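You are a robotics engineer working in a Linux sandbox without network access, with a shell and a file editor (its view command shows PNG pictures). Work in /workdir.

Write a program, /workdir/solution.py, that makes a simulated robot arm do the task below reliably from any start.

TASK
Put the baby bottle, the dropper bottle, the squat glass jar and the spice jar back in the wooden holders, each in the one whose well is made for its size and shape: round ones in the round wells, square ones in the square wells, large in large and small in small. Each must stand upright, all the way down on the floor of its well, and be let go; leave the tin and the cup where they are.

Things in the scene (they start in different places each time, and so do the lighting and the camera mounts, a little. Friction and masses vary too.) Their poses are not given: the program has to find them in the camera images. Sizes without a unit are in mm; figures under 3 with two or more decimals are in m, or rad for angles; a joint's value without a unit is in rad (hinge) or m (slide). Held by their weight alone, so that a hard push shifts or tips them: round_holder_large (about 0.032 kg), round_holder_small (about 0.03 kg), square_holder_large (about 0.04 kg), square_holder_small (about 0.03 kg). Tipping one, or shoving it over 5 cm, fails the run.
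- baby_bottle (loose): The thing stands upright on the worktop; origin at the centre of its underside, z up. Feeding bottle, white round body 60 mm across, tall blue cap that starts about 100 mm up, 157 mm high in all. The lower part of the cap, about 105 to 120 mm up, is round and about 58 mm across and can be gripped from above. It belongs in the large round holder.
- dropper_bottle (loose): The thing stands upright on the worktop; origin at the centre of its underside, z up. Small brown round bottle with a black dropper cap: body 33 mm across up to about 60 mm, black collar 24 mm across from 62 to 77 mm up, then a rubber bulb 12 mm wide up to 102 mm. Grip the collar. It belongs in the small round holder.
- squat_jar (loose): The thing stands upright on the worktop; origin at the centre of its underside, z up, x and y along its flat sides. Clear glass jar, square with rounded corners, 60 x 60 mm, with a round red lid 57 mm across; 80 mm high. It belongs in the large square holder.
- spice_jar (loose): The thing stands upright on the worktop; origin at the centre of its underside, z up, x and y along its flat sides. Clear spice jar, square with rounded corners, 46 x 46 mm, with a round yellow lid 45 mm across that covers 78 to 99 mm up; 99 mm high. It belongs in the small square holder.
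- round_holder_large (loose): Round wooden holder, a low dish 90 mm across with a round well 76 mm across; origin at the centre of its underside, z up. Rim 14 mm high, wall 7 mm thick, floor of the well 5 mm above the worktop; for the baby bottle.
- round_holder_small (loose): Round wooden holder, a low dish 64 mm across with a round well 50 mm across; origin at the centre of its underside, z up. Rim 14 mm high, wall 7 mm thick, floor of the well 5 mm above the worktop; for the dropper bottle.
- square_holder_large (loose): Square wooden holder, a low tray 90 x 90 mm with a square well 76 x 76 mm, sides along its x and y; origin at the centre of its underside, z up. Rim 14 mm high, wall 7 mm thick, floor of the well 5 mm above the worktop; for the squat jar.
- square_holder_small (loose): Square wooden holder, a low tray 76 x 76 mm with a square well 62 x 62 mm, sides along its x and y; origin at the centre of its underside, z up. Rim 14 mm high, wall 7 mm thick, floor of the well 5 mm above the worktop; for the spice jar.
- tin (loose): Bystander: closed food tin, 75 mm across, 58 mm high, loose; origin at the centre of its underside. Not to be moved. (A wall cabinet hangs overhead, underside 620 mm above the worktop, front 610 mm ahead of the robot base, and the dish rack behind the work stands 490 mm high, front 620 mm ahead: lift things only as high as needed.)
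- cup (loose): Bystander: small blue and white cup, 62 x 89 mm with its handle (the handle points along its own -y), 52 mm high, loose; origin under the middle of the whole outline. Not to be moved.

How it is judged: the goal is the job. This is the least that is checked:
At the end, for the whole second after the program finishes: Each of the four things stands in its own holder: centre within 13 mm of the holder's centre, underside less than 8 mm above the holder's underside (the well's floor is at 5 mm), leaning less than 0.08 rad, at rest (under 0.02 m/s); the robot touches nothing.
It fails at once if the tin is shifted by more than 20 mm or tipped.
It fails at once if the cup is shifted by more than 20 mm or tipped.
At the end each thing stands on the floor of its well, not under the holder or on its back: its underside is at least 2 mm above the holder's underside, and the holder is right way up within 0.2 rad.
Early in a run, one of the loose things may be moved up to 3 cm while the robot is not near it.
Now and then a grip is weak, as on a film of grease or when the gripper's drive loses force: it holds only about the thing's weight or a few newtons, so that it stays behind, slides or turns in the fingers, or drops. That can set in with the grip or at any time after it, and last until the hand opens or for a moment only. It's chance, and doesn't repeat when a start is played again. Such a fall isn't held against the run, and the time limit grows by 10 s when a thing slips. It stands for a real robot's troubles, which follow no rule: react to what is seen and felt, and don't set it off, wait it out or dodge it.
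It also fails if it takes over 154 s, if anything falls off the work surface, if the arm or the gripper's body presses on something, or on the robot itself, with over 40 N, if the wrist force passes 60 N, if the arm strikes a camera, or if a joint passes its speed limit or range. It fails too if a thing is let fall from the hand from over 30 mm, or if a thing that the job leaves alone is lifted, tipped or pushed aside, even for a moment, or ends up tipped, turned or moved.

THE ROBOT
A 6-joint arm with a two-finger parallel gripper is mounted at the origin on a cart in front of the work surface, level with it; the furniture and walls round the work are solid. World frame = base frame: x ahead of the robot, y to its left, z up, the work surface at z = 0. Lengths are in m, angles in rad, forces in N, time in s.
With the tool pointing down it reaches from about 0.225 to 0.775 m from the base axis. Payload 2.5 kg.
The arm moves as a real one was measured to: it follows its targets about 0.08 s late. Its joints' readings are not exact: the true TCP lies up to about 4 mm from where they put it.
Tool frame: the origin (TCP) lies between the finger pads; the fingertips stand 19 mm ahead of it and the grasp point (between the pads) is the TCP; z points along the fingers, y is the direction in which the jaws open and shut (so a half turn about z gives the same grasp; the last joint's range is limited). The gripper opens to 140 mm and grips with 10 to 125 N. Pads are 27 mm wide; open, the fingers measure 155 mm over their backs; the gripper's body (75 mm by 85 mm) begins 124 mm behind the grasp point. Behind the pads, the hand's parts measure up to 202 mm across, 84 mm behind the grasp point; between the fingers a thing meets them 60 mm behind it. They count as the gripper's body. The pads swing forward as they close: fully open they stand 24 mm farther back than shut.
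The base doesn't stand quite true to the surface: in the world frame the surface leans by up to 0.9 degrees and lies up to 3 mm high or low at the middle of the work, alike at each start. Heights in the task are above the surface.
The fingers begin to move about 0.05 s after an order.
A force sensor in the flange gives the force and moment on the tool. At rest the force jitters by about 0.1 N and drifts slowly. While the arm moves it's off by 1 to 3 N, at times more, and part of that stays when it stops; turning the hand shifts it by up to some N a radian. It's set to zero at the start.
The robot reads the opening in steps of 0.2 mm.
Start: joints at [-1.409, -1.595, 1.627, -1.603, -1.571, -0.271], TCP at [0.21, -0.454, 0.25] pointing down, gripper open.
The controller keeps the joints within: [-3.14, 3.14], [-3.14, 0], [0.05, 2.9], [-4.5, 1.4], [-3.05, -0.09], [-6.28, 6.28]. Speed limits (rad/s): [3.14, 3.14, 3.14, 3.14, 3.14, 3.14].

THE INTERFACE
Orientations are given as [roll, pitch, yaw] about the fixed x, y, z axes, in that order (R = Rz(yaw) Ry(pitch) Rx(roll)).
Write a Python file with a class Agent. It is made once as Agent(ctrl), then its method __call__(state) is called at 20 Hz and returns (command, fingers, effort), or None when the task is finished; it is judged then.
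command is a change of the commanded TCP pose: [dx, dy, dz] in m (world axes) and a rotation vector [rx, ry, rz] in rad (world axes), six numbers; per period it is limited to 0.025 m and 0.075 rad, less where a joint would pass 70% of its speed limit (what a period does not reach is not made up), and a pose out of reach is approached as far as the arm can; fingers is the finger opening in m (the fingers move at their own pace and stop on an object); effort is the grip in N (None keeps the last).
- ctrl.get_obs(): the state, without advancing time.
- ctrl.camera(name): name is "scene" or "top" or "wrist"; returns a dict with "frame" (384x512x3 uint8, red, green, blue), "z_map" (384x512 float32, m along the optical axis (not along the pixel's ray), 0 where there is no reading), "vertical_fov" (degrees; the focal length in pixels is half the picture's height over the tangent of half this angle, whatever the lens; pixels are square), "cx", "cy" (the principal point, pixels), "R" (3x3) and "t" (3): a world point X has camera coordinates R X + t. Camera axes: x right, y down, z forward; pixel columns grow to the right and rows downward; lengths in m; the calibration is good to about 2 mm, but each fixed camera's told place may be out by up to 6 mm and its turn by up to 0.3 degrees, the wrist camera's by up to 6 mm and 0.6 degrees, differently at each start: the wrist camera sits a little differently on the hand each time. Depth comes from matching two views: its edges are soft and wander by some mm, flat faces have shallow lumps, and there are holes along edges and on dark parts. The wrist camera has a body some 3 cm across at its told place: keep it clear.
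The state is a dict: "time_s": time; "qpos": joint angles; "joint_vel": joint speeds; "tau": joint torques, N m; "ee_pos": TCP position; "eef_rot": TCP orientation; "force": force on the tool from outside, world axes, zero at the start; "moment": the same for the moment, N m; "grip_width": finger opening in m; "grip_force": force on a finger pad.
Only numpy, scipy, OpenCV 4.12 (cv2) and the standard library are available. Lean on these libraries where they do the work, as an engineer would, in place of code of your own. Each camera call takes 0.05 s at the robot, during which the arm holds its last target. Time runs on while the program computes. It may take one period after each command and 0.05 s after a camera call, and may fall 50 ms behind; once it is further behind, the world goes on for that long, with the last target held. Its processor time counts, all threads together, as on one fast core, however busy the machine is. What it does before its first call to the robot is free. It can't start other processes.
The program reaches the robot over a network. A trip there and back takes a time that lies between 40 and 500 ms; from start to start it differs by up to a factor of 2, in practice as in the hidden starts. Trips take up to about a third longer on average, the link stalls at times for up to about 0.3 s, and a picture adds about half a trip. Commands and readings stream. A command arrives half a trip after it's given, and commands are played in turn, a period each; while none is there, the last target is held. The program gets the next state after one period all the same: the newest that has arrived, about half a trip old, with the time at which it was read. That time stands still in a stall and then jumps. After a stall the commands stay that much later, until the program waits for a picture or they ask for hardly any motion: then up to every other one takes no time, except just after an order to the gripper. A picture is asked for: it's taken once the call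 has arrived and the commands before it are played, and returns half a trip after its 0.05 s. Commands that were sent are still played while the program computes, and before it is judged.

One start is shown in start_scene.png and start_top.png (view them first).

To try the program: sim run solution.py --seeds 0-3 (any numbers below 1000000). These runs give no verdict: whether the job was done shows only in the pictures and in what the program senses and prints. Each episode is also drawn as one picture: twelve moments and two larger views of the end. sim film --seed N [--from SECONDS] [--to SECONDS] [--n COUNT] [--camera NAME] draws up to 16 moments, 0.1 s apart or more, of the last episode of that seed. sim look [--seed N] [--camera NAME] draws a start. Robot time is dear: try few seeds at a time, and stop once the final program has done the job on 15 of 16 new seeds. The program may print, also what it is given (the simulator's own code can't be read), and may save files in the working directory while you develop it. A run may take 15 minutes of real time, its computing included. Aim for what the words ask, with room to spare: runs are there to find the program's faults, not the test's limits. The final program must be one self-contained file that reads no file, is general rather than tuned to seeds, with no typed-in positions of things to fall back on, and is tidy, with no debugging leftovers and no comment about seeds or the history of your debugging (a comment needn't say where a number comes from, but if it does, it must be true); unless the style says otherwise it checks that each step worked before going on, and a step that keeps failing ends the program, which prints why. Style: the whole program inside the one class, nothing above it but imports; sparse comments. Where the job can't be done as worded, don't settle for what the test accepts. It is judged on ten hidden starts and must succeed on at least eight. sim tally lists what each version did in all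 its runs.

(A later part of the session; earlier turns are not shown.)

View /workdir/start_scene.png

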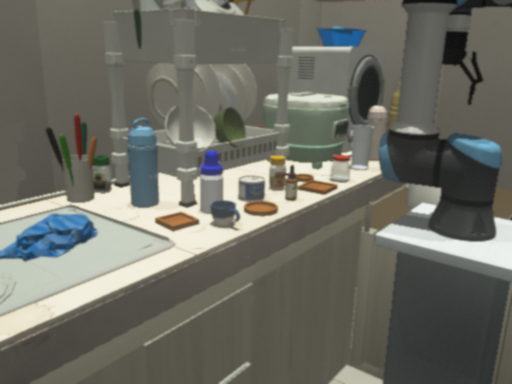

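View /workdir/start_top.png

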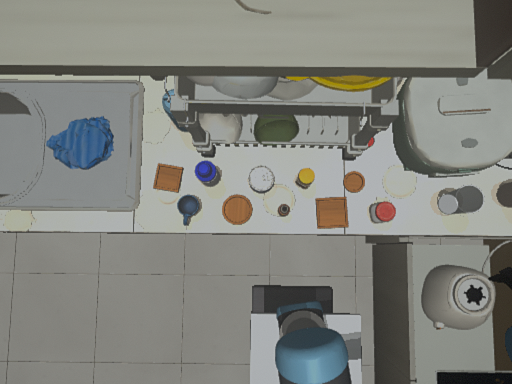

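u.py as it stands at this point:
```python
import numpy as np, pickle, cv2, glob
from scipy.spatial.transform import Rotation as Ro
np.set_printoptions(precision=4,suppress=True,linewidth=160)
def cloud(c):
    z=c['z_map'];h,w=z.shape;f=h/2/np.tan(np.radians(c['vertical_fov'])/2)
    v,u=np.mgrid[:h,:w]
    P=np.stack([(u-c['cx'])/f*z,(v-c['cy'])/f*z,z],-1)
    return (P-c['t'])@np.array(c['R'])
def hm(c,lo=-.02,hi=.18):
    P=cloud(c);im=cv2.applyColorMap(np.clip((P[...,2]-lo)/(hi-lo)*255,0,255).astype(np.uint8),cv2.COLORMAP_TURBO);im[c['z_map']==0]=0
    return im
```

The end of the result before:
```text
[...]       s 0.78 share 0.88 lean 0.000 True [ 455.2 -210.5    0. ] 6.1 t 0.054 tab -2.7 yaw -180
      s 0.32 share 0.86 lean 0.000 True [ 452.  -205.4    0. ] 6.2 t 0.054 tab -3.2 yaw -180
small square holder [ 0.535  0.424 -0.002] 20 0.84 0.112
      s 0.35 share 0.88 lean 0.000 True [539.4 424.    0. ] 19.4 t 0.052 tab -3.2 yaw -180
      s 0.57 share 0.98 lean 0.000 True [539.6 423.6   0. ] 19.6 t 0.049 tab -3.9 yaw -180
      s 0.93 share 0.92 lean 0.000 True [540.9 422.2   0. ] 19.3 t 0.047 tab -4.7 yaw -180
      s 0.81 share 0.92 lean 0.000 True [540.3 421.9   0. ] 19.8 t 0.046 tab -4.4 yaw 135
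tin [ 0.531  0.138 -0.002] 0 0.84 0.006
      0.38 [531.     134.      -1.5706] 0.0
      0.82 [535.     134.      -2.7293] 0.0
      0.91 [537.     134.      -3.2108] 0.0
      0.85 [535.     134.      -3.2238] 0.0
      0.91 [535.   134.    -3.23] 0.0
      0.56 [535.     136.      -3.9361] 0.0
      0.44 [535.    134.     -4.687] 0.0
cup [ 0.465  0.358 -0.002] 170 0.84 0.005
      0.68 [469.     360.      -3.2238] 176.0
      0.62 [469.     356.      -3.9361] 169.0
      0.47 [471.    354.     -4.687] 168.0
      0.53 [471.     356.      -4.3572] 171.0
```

```bash
cd /workdir; cp solution.py part1.py; cat > part2.py <<'E'

    def refresh(self, view, skip=()):
        """Takes over the place of any item that is clearly seen somewhere else than before."""
        for name, pose in self.poses.items():
            u, v = self.project(view, pose[0][None])[0]
            if name in skip or self.lean(pose) > .5 or not (0 < u < 512 and 0 < v < 384):
                continue
            seen, score = self.spot(view, name, pose[0])
            if score > .68 and np.hypot(*(seen[0] - pose[0])[:2]) > .010:
                if not (view["tool"] and self.measure(view, name)):
                    self.poses[name] = np.r_[seen[0][:2], pose[0][2]], seen[1] if name == "cup" else pose[1]

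    def held_pose(self, view, name, in_hand):
        """Where the thing sits in the hand now, or None if it is not there."""
        expected = self.compose(view["tool"], in_hand)
        points = self.points_near(view, name, expected, .015)[::4]
        guesses = [self.raised(expected, -drop) for drop in np.arange(0, .045, .004)]
        guess = max(guesses, key=lambda g: np.sum(np.abs(self.distance(name, (points - g[0]) @ g[1])) < .002))
        pose, share = self.fit(view, name, guess, True)
        if share < .85:
            pose, share = self.fit(view, name, pose, True)
        return self.compose(self.invert(view["tool"]), pose) if share > .7 else None

    # ---------------------------------------------------------------- planning

    def cells(self, points):
        i = np.clip((points[..., 0] - self.MAP[0]) / self.CELL, 0, self.fixed.shape[0] - 1)
        j = np.clip((points[..., 1] - self.MAP[2]) / self.CELL, 0, self.fixed.shape[1] - 1)
        return i.astype(int), j.astype(int)

    def map_furniture(self, view, seen):
        """Height map of all that the top picture shows besides the items."""
        keep = view["valid"] & (view["height"] > .008) & (view["height"] < .56)
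        keep &= self.inside(view["points"], (self.WORKTOP[0], *self.MAP[1:]))
        for name, pose in seen.items():
            rim = self.surface(name)
            if name == "cup":
                rim = np.vstack([rim, [[.062, 0, 0], [.062, 0, .052]]])
            hull = cv2.convexHull(self.project(view, rim @ pose[1].T + pose[0]).round().astype(np.int32))
            mask = cv2.fillConvexPoly(np.zeros(keep.shape, np.uint8), hull, 1)
            keep &= ~((cv2.dilate(mask, np.ones((9, 9))) > 0) & (view["height"] < self.top_of(name) + .02))
        self.fixed = np.zeros(np.round(np.diff(self.MAP)[::2] / self.CELL).astype(int), np.float32)
        points = view["points"][keep] + self.top_shift
        np.maximum.at(self.fixed, self.cells(points), view["height"][keep])

    def terrain(self, skip):
        """Heights of all obstacles, widened by each of several margins."""
        heights = self.fixed.copy()
        for name, (p, R) in self.poses.items():
            if name in skip:
                continue
            rings = self.surface(name).reshape(len(self.SHAPES[name]), -1, 3)
            handle = [np.array(list(itertools.product((.02, .06), (-.006, .006), (.052,))))] * (name == "cup")
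            for part in [*rings, *handle]:
                part = part @ R.T + p
                hull = cv2.convexHull(np.int32(self.cells(part))[::-1].T.copy())
                layer = cv2.fillConvexPoly(np.zeros_like(heights), hull, float(part[:, 2].max() - self.table))
                heights = np.maximum(heights, layer)
        discs = {n: np.uint8(np.hypot(*(np.indices((2 * n + 1,) * 2) - n)) <= n + .3) for n in range(1, 6)}
        return {n: cv2.dilate(heights, disc) + self.table for n, disc in discs.items()}

    def clearance(self, terrain, pose, body):
        """The widest margin, in cells, that the body keeps at this pose."""
        points = body @ pose[1].T + pose[0]
        at = self.cells(points)
        return sum(np.all(points[:, 2] > heights[at] + .002 * n) for n, heights in terrain.items())

    def grasp(self, name, spin, tilt):
        """The hand's pose in the thing's frame."""
        height, width, ahead = self.GRIPS[name]
        R = self.down(spin, tilt)
        return np.array([0, 0, height]) - R[:, 2] * (ahead - self.pad_setback(width)), R

    def seats(self, name):
        """The poses in which the thing stands squarely in its well."""
        holder = self.poses[self.HOLDER[name]]
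        turns = np.arange(0, 360, 90 if self.is_square(name) else 10)
        return [(holder[0] + [0, 0, self.FLOOR], holder[1] @ self.turn([0, 0, a])) for a in np.radians(turns)]

    def rate(self, terrain, hand, pose):
        """Rates a hand pose: room around it counts most, then facing the robot."""
        swing = abs(self.wrap(np.arctan2(pose[1][0, 1], -pose[1][1, 1]) - np.pi))
        return -np.inf if swing > 1.4 else self.clearance(terrain, pose, hand) - .6 * swing

    def best_seat(self, name, in_hand, terrain):
        hand = self.hand(self.GRIPS[name][1] + self.PLAY)
        options = [(self.rate(terrain, hand, self.compose(seat, self.invert(in_hand))), seat)
                   for seat in self.seats(name)]
        return max(options, key=lambda option: option[0])

    def plan_grasp(self, name):
        """Chooses the grip that leaves most room both where the thing stands and at its holder."""
        terrain = self.terrain({name})
        hand = self.hand(self.GRIPS[name][1] + self.PLAY)
        options = []
        for tilt in (self.TILT, self.TILT + .12, self.TILT + .24):
            there = self.best_seat(name, self.invert(self.grasp(name, 0, tilt)), terrain)[0]
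            for spin in np.radians(np.arange(0, 360, 90 if self.is_square(name) else 10)):
                pose = self.compose(self.poses[name], self.grasp(name, spin, tilt))
                here = self.rate(terrain, hand, pose)
                options.append((min(here, there) + .1 * (here + there) - 3 * (tilt - self.TILT), pose))
        pose = max(options, key=lambda option: option[0])[1]
        return pose if self.clearance(terrain, pose, hand) else None

    def route(self, start, goal, body, terrain, floor=-1.):
        """A way between two hand poses that keeps the body low: rows of x, y, z and share of the turn."""
        slerp = Slerp([0, 1], Rotation.from_matrix([start[1], goal[1]]))
        bodies = np.float32(body @ slerp(np.linspace(0, 1, 13)).as_matrix().transpose(0, 2, 1))
        ends = np.array([start[0][:2], goal[0][:2]])

        def needed(xy, share, margins):
            turned = bodies[np.round(share * 12).astype(int)]
            at = self.cells(turned[..., :2] + np.float32(xy)[:, None])
            return [np.maximum((terrain[n][at] - turned[..., 2]).max(1) + .012, floor) for n in margins]

        step = .006
        xs = np.arange(min(ends[:, 0].min(), self.WORKTOP[0] + .06), max(ends[:, 0].max(), .55) + step, step)
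        ys = np.arange(ends[:, 1].min() - .03, ends[:, 1].max() + .03, step)
        xy = np.stack(np.meshgrid(xs, ys, indexing="ij"), -1).reshape(-1, 2)
        away = np.linalg.norm(xy - ends[:, None], axis=2)
        tight, roomy, wide = needed(xy, away[0] / (away.sum(0) + 1e-9), (1, 3, 5))
        lift = (tight + 2 * roomy + wide) / 4
        lift -= lift.min()
        index = np.arange(len(xy)).reshape(len(xs), len(ys))
        pairs = [(index[1:], index[:-1]), (index[:, 1:], index[:, :-1]),
                 (index[1:, 1:], index[:-1, :-1]), (index[1:, :-1], index[:-1, 1:])]
        a, b = (np.concatenate([pair[k].ravel() for pair in pairs]) for k in (0, 1))
        cost = np.linalg.norm(xy[a] - xy[b], axis=1) * (1 + 25 * (lift[a] + lift[b])) + abs(lift[a] - lift[b])
        first, last = away.argmin(1)
        totals, before = dijkstra(sparse.csr_matrix((cost, (a, b)), (len(xy),) * 2), False, last, True)
        chain = [first]
        while chain[-1] != last:
            chain.append(before[chain[-1]])
        way = np.vstack([ends[[0] * 6], xy[chain], ends[[1] * 6]])
        way = ndimage.gaussian_filter1d(way, 1.4, axis=0, mode="nearest")
        away = np.linalg.norm(way - ends[:, None], axis=2)
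        share = away[0] / (away.sum(0) + 1e-9)
        tight, roomy = needed(way, share, (1, 3))
        # Furniture cannot be flown over, so beside it the narrow margin has to do.
        ceiling = self.table + .17 - bodies[..., 2].min() + .03
        z = np.where(roomy > max(ceiling, floor), tight, roomy)
        if z.max() > max(ceiling, floor):
            return None, np.inf
        along = np.r_[0, np.cumsum(np.linalg.norm(np.diff(way, axis=0), axis=1))]
        gap = np.abs(along - along[:, None])
        z = (z - np.maximum(gap - .010, 0)).max(1)
        z = np.maximum(z, np.max([start[0][2] - along * .6, goal[0][2] - (along[-1] - along) * .6], 0))
        return np.vstack([[*start[0], 0], np.c_[way, z, share], [*goal[0], 1]]), totals[first]

    def load(self, name, in_hand):
        """Points on the hand and on the thing in it."""
        rim = self.surface(name)
        rim = np.vstack([rim[:24], rim[:24:3] * .5, rim[24:48:2]])
        return np.vstack([self.hand(self.GRIPS[name][1]), rim @ in_hand[1].T + in_hand[0]])

    def plan_carry(self, name, start, in_hand):
        terrain = self.terrain({name})
        seat = self.best_seat(name, in_hand, terrain)[1]
        goal = self.raised(self.compose(seat, self.invert(in_hand)), self.RIM - self.FLOOR + .012)
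        return goal, *self.route(start, goal, self.load(name, in_hand), terrain)

    def climb(self, name):
        """How high the thing would have to be lifted on its way."""
        grasp = self.plan_grasp(name)
        if grasp is None:
            return np.inf
        way = self.plan_carry(name, grasp, self.compose(self.invert(grasp), self.poses[name]))[1]
        return np.inf if way is None else way[:, 2].max() - grasp[0][2]

    # ---------------------------------------------------------------- motion

    def wait(self, seconds):
        for _ in range(round(seconds / self.DT)):
            yield np.zeros(6)

    def settle(self):
        for _ in range(40):
            yield np.zeros(6)
            if (np.linalg.norm(self.state["ee_pos"] - self.target[0]) < .0005
                    and np.abs(self.state["joint_vel"]).max() < .02):
                return
        raise self.Failure("the arm does not reach its target")

    def follow(self, way, R, speed, stop=None):
        """Runs along rows of x, y, z and share of the turn to R; False if stop() cut it short."""
        R0 = self.target[1]
        swing = Rotation.from_matrix(R @ R0.T).as_rotvec()
        legs = np.diff(way, axis=0)
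        seconds = np.maximum(np.linalg.norm(legs[:, :3], axis=1) / speed,
                             np.abs(legs[:, 3]) * np.linalg.norm(swing) / 1.2)
        clock = np.r_[0, np.cumsum(seconds + 1e-6)]
        ramp = 3 if speed < .1 else 5 if speed < .25 else 7
        ticks = np.arange(-(ramp // 2), clock[-1] / self.DT + ramp // 2 + 1) * self.DT
        rows = np.column_stack([np.interp(ticks, clock, column) for column in way.T])
        calm = self.state["force"].copy()
        for row in ndimage.uniform_filter1d(rows, ramp, axis=0, mode="nearest")[1:]:
            if stop and stop():
                return False
            if np.linalg.norm(self.state["force"] - calm) > 25:
                raise self.Failure("the hand ran into something")
            (p0, R1), self.target = self.target, (row[:3], self.turn(swing * row[3]) @ R0)
            yield np.r_[row[:3] - p0, Rotation.from_matrix(self.target[1] @ R1.T).as_rotvec()]
        return True

    def move(self, pose, speed, stop=None):
        way = np.array([[*self.target[0], 0], [*pose[0], 1]])
        done = yield from self.follow(way, pose[1], speed, stop)
        if done:
            yield from self.settle()
        return done

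    def travel(self, goal):
        """Takes the empty hand to a pose above the items."""
        way = self.route(self.target, goal, self.hand(self.opening), self.terrain(()), goal[0][2])[0]
        if way is None:
            raise self.Failure("there is no free way for the hand")
        yield from self.follow(way, goal[1], .3)
        yield from self.settle()

    def set_fingers(self, opening):
        """Orders the fingers and waits until they have stopped."""
        self.opening = opening
        since, width = self.state["time_s"] + .25, self.state["grip_width"]
        while self.state["time_s"] < since + .15:
            yield np.zeros(6)
            if abs(self.state["grip_width"] - width) > .0005:
                since, width = self.state["time_s"], self.state["grip_width"]

    def pushed(self, newtons):
        calm = self.state["force"][2]
        return lambda: self.state["force"][2] - calm > newtons

    # ---------------------------------------------------------------- the job

    def survey(self):
        tool = self.state["ee_pos"].copy(), Rotation.from_euler("xyz", self.state["eef_rot"]).as_matrix()
        self.target = tool
        shot = self.ctrl.camera("wrist")
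        self.mount = self.compose(self.invert(tool), self.invert((np.asarray(shot["t"]), np.asarray(shot["R"]))))
        top = self.picture("top")
        seen = {}
        for name in self.SHAPES:
            seen[name], score = self.spot(top, name)
            if score < .45:
                raise self.Failure(f"the {name} is not to be seen")
        self.poses = dict(seen)

        places = np.array([pose[0] for pose in seen.values()])
        x, shots = min(places[:, 0].mean(), .49), []
        yield from self.move((np.array([.40, -.24, .25]), self.down(-2.5, self.TILT / 2)), .35)
        for y in np.linspace(places[:, 1].min() + .05, places[:, 1].max() - .05, 4):
            yield from self.move((np.array([x, y, .22]), self.down(np.pi, self.TILT)), .3)
            shots.append(self.ctrl.camera("wrist"))
        self.calibrate(shots)
        views = [self.digest(shot, "wrist") for shot in shots]
        self.table = np.mean([view["table"] for view in views])
        for name in self.SHAPES:
            nearest = sorted(views, key=lambda view: abs(view["tool"][0][1] - seen[name][0][1]))
            any(self.measure(view, name, .5) for view in nearest[:2])
        self.top_shift = np.median([self.poses[name][0] - seen[name][0] for name in seen], 0) * [1, 1, 0]
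        self.map_furniture(top, seen)
        self.refresh(self.picture("top"))

    def seated(self, name):
        pose, holder = self.poses[name], self.poses[self.HOLDER[name]]
        offset = pose[0] - holder[0]
        return np.hypot(*offset[:2]) < .009 and offset[2] < self.FLOOR + .003 and self.lean(pose) < .06

    def above(self, name, grasp):
        """The pose over a grasp at which the fingertips clear the thing."""
        top = (self.surface(name) @ self.poses[name][1].T + self.poses[name][0])[:, 2].max()
        return self.raised(grasp, top + .045 - grasp[0][2])

    def inspect(self, name):
        """Looks at the thing and what is round it; False if it is not where it was."""
        view = self.picture("wrist")
        self.refresh(view, {name})
        found = self.measure(view, name)
        if found and np.linalg.norm(self.poses[name][0] - self.poses[self.HOLDER[name]][0]) < .06:
            self.measure(view, self.HOLDER[name])
        return found

    def search(self, name):
        """Looks for a thing that has been lost, starting from under the hand."""
        here = self.target[0]
        for aside in (0, -.15, .15):
            y = np.clip(here[1] + aside, self.WORKTOP[2] + .12, self.WORKTOP[3] - .1)
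            yield from self.travel((np.array([.48, y, .21]), self.down(np.pi, self.TILT)))
            view = self.picture("wrist")
            self.refresh(view, {name})
            pose, score = self.spot(view, name)
            if score > .45:
                self.poses[name] = pose
                if self.measure(view, name):
                    return
        raise self.Failure(f"the {name} is no longer standing on the worktop")

    def let_go(self, name):
        """Opens the fingers, rises clear of the thing and looks where it stands."""
        yield from self.set_fingers(self.GRIPS[name][1] + self.PLAY)
        yield from self.move(self.above(name, self.target), .15)
        if not self.inspect(name):
            yield from self.search(name)

    def set_down(self, name, in_hand, gap):
        """Lowers the thing by about the gap, until it is felt to stand, and lets go."""
        start = self.target
        if gap > .004:
            yield from self.move(self.raised(start, .003 - gap), .04, self.pushed(7))
        touch = self.pushed(3)
        for _ in range(40):
            if touch() or self.target[0][2] < start[0][2] - gap - .004:
                break
            self.target = self.raised(self.target, -.0003)
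            yield np.array([0, 0, -.0003, 0, 0, 0])
        self.poses[name] = self.compose(self.target, in_hand)
        yield from self.let_go(name)

    def pick(self, name):
        """Grips the thing and lifts it a little; returns its pose in the hand, or None."""
        width = self.GRIPS[name][1]
        self.opening = width + self.PLAY
        for _ in range(3):
            grasp = self.plan_grasp(name)
            if grasp is None:
                print(f"No room to grip the {name}.")
                return None
            expected = self.poses[name][0]
            yield from self.travel(self.above(name, grasp))
            if not self.inspect(name):
                yield from self.search(name)
            elif np.linalg.norm(self.poses[name][0] - expected) < .006:
                break
        grasp = self.plan_grasp(name)
        if grasp is None or self.seated(name):
            return None
        over = self.above(name, grasp)
        if Rotation.from_matrix(over[1] @ self.target[1].T).magnitude() > .2:
            yield from self.travel(over)
        else:
            yield from self.move(over, .08)
        if not (yield from self.move(grasp, .09, self.pushed(8))):
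            print(f"The fingers met something on the way down to the {name}.")
            yield from self.let_go(name)
            return None
        yield from self.set_fingers(0.)
        if abs(self.state["grip_width"] - width) > .011:
            print(f"The fingers did not close on the {name}.")
            yield from self.let_go(name)
            return None
        yield from self.move(self.raised(grasp, .012), .06)
        view = self.picture("wrist")
        in_hand = self.held_pose(view, name, self.compose(self.invert(grasp), self.poses[name]))
        gap = 0. if in_hand is None else self.compose(self.target, in_hand)[0][2] - self.poses[name][0][2]
        if gap < .009:
            print(f"The {name} slid in the fingers as it was lifted.")
            yield from self.move(self.raised(self.target, -max(gap, 0)), .03, self.pushed(4))
            yield from self.let_go(name)
            return None
        self.refresh(view, {name})
        return in_hand

    def place(self, name, in_hand):
        holder = self.HOLDER[name]
        self.refresh(self.picture("top"), {name})
        goal, way, _ = self.plan_carry(name, self.target, in_hand)
        if way is None:
            print(f"No free way for the {name}.")
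            yield from self.set_down(name, in_hand, .012)
            return
        width = self.state["grip_width"]

        def lost():
            return self.state["grip_width"] < width - .012

        yield from self.follow(way, goal[1], .18, lost)
        yield from self.settle()
        for _ in range(4):
            view = self.picture("wrist")
            now = None if lost() else self.held_pose(view, name, in_hand)
            if now is None:
                print(f"The {name} slipped out of the fingers.")
                p = self.compose(self.target, in_hand)[0]
                self.poses[name] = np.r_[p[:2], self.table], np.eye(3)
                yield from self.let_go(name)
                return
            in_hand = now
            if not self.measure(view, holder):
                self.refresh(self.picture("top"), {name})
            pose = self.compose(self.target, in_hand)
            spin = 0. if not self.is_square(name) else self.wrap(
                self.heading(self.poses[holder]) - self.heading(pose), np.pi / 2)
            seat = self.poses[holder][0] + [0, 0, self.FLOOR], self.turn([0, 0, self.heading(pose) + spin])
            if self.lean(pose) < .03:
                seat = seat[0], self.turn([0, 0, spin]) @ pose[1]
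            gap = self.RIM - self.FLOOR + .010
            yield from self.move(self.raised(self.compose(seat, self.invert(in_hand)), gap), .06)
            if np.hypot(*(seat[0] - pose[0])[:2]) < .004 and self.lean(pose) < .05:
                break
        yield from self.set_down(name, in_hand, gap)

    def run(self):
        yield from self.survey()
        tries = dict.fromkeys(self.HOLDER, 0)
        while todo := [name for name in self.HOLDER if not self.seated(name)]:
            name = min(todo, key=lambda n: round(self.climb(n), 2) + .02 * tries[n]
                       + .02 * abs(self.poses[n][0][1] - self.target[0][1]))
            tries[name] += 1
            if tries[name] > self.TRIES:
                raise self.Failure(f"the {name} could not be put into its holder in {self.TRIES} tries")
            in_hand = yield from self.pick(name)
            if in_hand is not None:
                yield from self.place(name, in_hand)
        print("All four things stand in their holders.")
E
cat > devtail.py <<'E'


import pickle, time
_A = Agent
class Agent(_A):
    def __init__(s, ctrl):
        s.log=[]; s.shots=[]; s.ev=[]
        class C:
            def camera(_, n):
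                c=ctrl.camera(n); s.shots.append((s.state['time_s'],n,c,dict(s.poses),s.state)); return c
            def get_obs(_): return ctrl.get_obs()
        _A.__init__(s, C())
    def p(s,*a): print('%.1f'%s.state['time_s'],*a)
    def __call__(s, st):
        try: r=_A.__call__(s, st)
        except Exception:
            import traceback; print(traceback.format_exc()[-900:]); r=None
        s.log.append((st,s.target,s.opening))
        if r is None:
            for n,h in s.HOLDER.items():
                if n in s.poses: print(n,((s.poses[n][0]-s.poses[h][0])*1e3).round(1),'lean %.3f'%s.lean(s.poses[n]),'yaw %.0f'%np.degrees(s.wrap(s.heading(s.poses[n])-s.heading(s.poses[h]),np.pi/2)) if s.is_square(n) else '')
            fn='d/r_%d.pkl'%int(time.time()*10%1e7); print(fn)
            pickle.dump(dict(log=s.log,shots=s.shots,ev=s.ev,vars={k:v for k,v in s.__dict__.items() if k in('mount','lens_shift','lens_turn','top_shift','fixed','table','poses')}),open(fn,'wb'))
        return r
    def refresh(s,view,skip=()):
        b=dict(s.poses); _A.refresh(s,view,skip)
        for n in b:
            if b[n] is not s.poses[n]: s.p('MOVED',n,((s.poses[n][0]-b[n][0])*1e3).round(),'wrist' if view['tool'] else 'top')
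    def measure(s,view,name,least=.3):
        b=s.poses[name]; ok=_A.measure(s,view,name,least)
        d=(s.poses[name][0]-b[0])*1e3
        if hasattr(s,'fixed') and (not ok or np.abs(d).max()>3) or np.abs(d).max()>14: s.p('measure',name,ok,d.round(1))
        return ok
    def held_pose(s,view,name,ih):
        r=_A.held_pose(s,view,name,ih)
        if r is None: s.p('held NONE')
        else:
            a,b=s.compose(view['tool'],ih),s.compose(view['tool'],r)
            s.p('  held',name,((b[0]-a[0])*1e3).round(1),'lean %.3f'%s.lean(b),'dyaw %.0f'%np.degrees(s.wrap(s.heading(b)-s.heading(a),np.pi/2)),'w %.1f F %.0f'%(s.state['grip_width']*1e3,s.state['grip_force']))
        return r
    def place(s,name,ih):
        g,w,_=s.plan_carry(name,s.target,ih) if False else (None,None,None)
        s.ev.append((s.state['time_s'],'place',name)); yield from _A.place(s,name,ih)
    def follow(s,way,R,speed,stop=None):
        if speed==.18: s.p('  carry len %.2f rise %.0f'%(np.linalg.norm(np.diff(way[:,:2],axis=0),axis=1).sum(),(way[:,2].max()-way[0,2]+.012)*1e3), 'from',way[0,:2].round(2),'to',way[-1,:2].round(2))
        return (yield from _A.follow(s,way,R,speed,stop))
    def let_go(s,name):
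        s.ev.append((s.state['time_s'],'let_go',name)); yield from _A.let_go(s,name)
E
cat part1.py part2.py > solution.py; cat > mk.sh <<'E'
cat solution.py devtail.py > dev.py
E
sh mk.sh
cat > a4.py <<'E'
from u import *
import time, solution
ims=[]
for f in sorted(glob.glob('d/p1*')):
    o,l=pickle.load(open(f,'rb'))
    A=solution.Agent(None);A.state={'grip_width':.14}
    top=A.digest(o[0],'top');seen={n:A.spot(top,n)[0] for n in A.SHAPES};A.poses=dict(seen);A.table=top['table'];A.map_furniture(top,seen)
    T=A.terrain(())[1]
    im=cv2.resize(cv2.applyColorMap(np.clip(T/.3*255,0,255).astype(np.uint8),cv2.COLORMAP_TURBO),None,fx=6,fy=6,interpolation=0)
    for n in A.HOLDER:
        t=time.time();g=A.plan_grasp(n);t1=time.time();goal,way,c=A.plan_carry(n,g,A.compose(A.invert(g),A.poses[n]))
        print(n,np.degrees(Ro.from_matrix([g[1],goal[1]]).as_euler('xyz')).round().ravel(),A.clearance(A.terrain({n}),g,A.hand(A.GRIPS[n][1]+A.PLAY)),way[:,2].max()-g[0][2],c,t1-t,time.time()-t1)
        cv2.polylines(im,[np.int32((way[:,1::-1]-[A.MAP[2],A.MAP[0]])/A.CELL*6)],False,(255,255,255))
    ims.append(im[200:][::-1,::-1])
cv2.imwrite('m.png',np.vstack(ims))
E
python3 a4.py
```

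View /workdir/m.png

```text
baby bottle [180.  10. 180. 180.  10. 180.] 5 0.09200000077719847 0.8154514210390095 0.010913848876953125 0.025722265243530273
dropper bottle [180.  10. 180. 180.  10. 180.] 5 0.026000001910500295 0.20286258140672003 0.010225296020507812 0.014786720275878906
squat jar [180.  10. 180. 180.  10. 160.] 5 0.11300000518404033 1.8241048085199378 0.003084897994995117 0.028484106063842773
spice jar [ 180.   10.  180. -180.   10. -175.] 5 0.11300000253596143 1.5446647589357343 0.0025415420532226562 0.029581785202026367
baby bottle [180.  10. 180. 180.  10. 180.] 5 0.026000002997471475 0.41095172837280375 0.01009058952331543 0.014660835266113281
dropper bottle [180.  10. 180. 180.  10. 180.] 5 0.026000001910500295 0.4704966779444372 0.010237932205200195 0.016248703002929688
squat jar [ 180.   10.  180. -180.   10. -175.] 5 0.026000002099499937 0.21156241052441122 0.0025565624237060547 0.008777856826782227
spice jar [ 180.   10.  180. -180.   10. -160.] 5 0.064000000092171 1.1611162380209143 0.002916574478149414 0.020282506942749023
```

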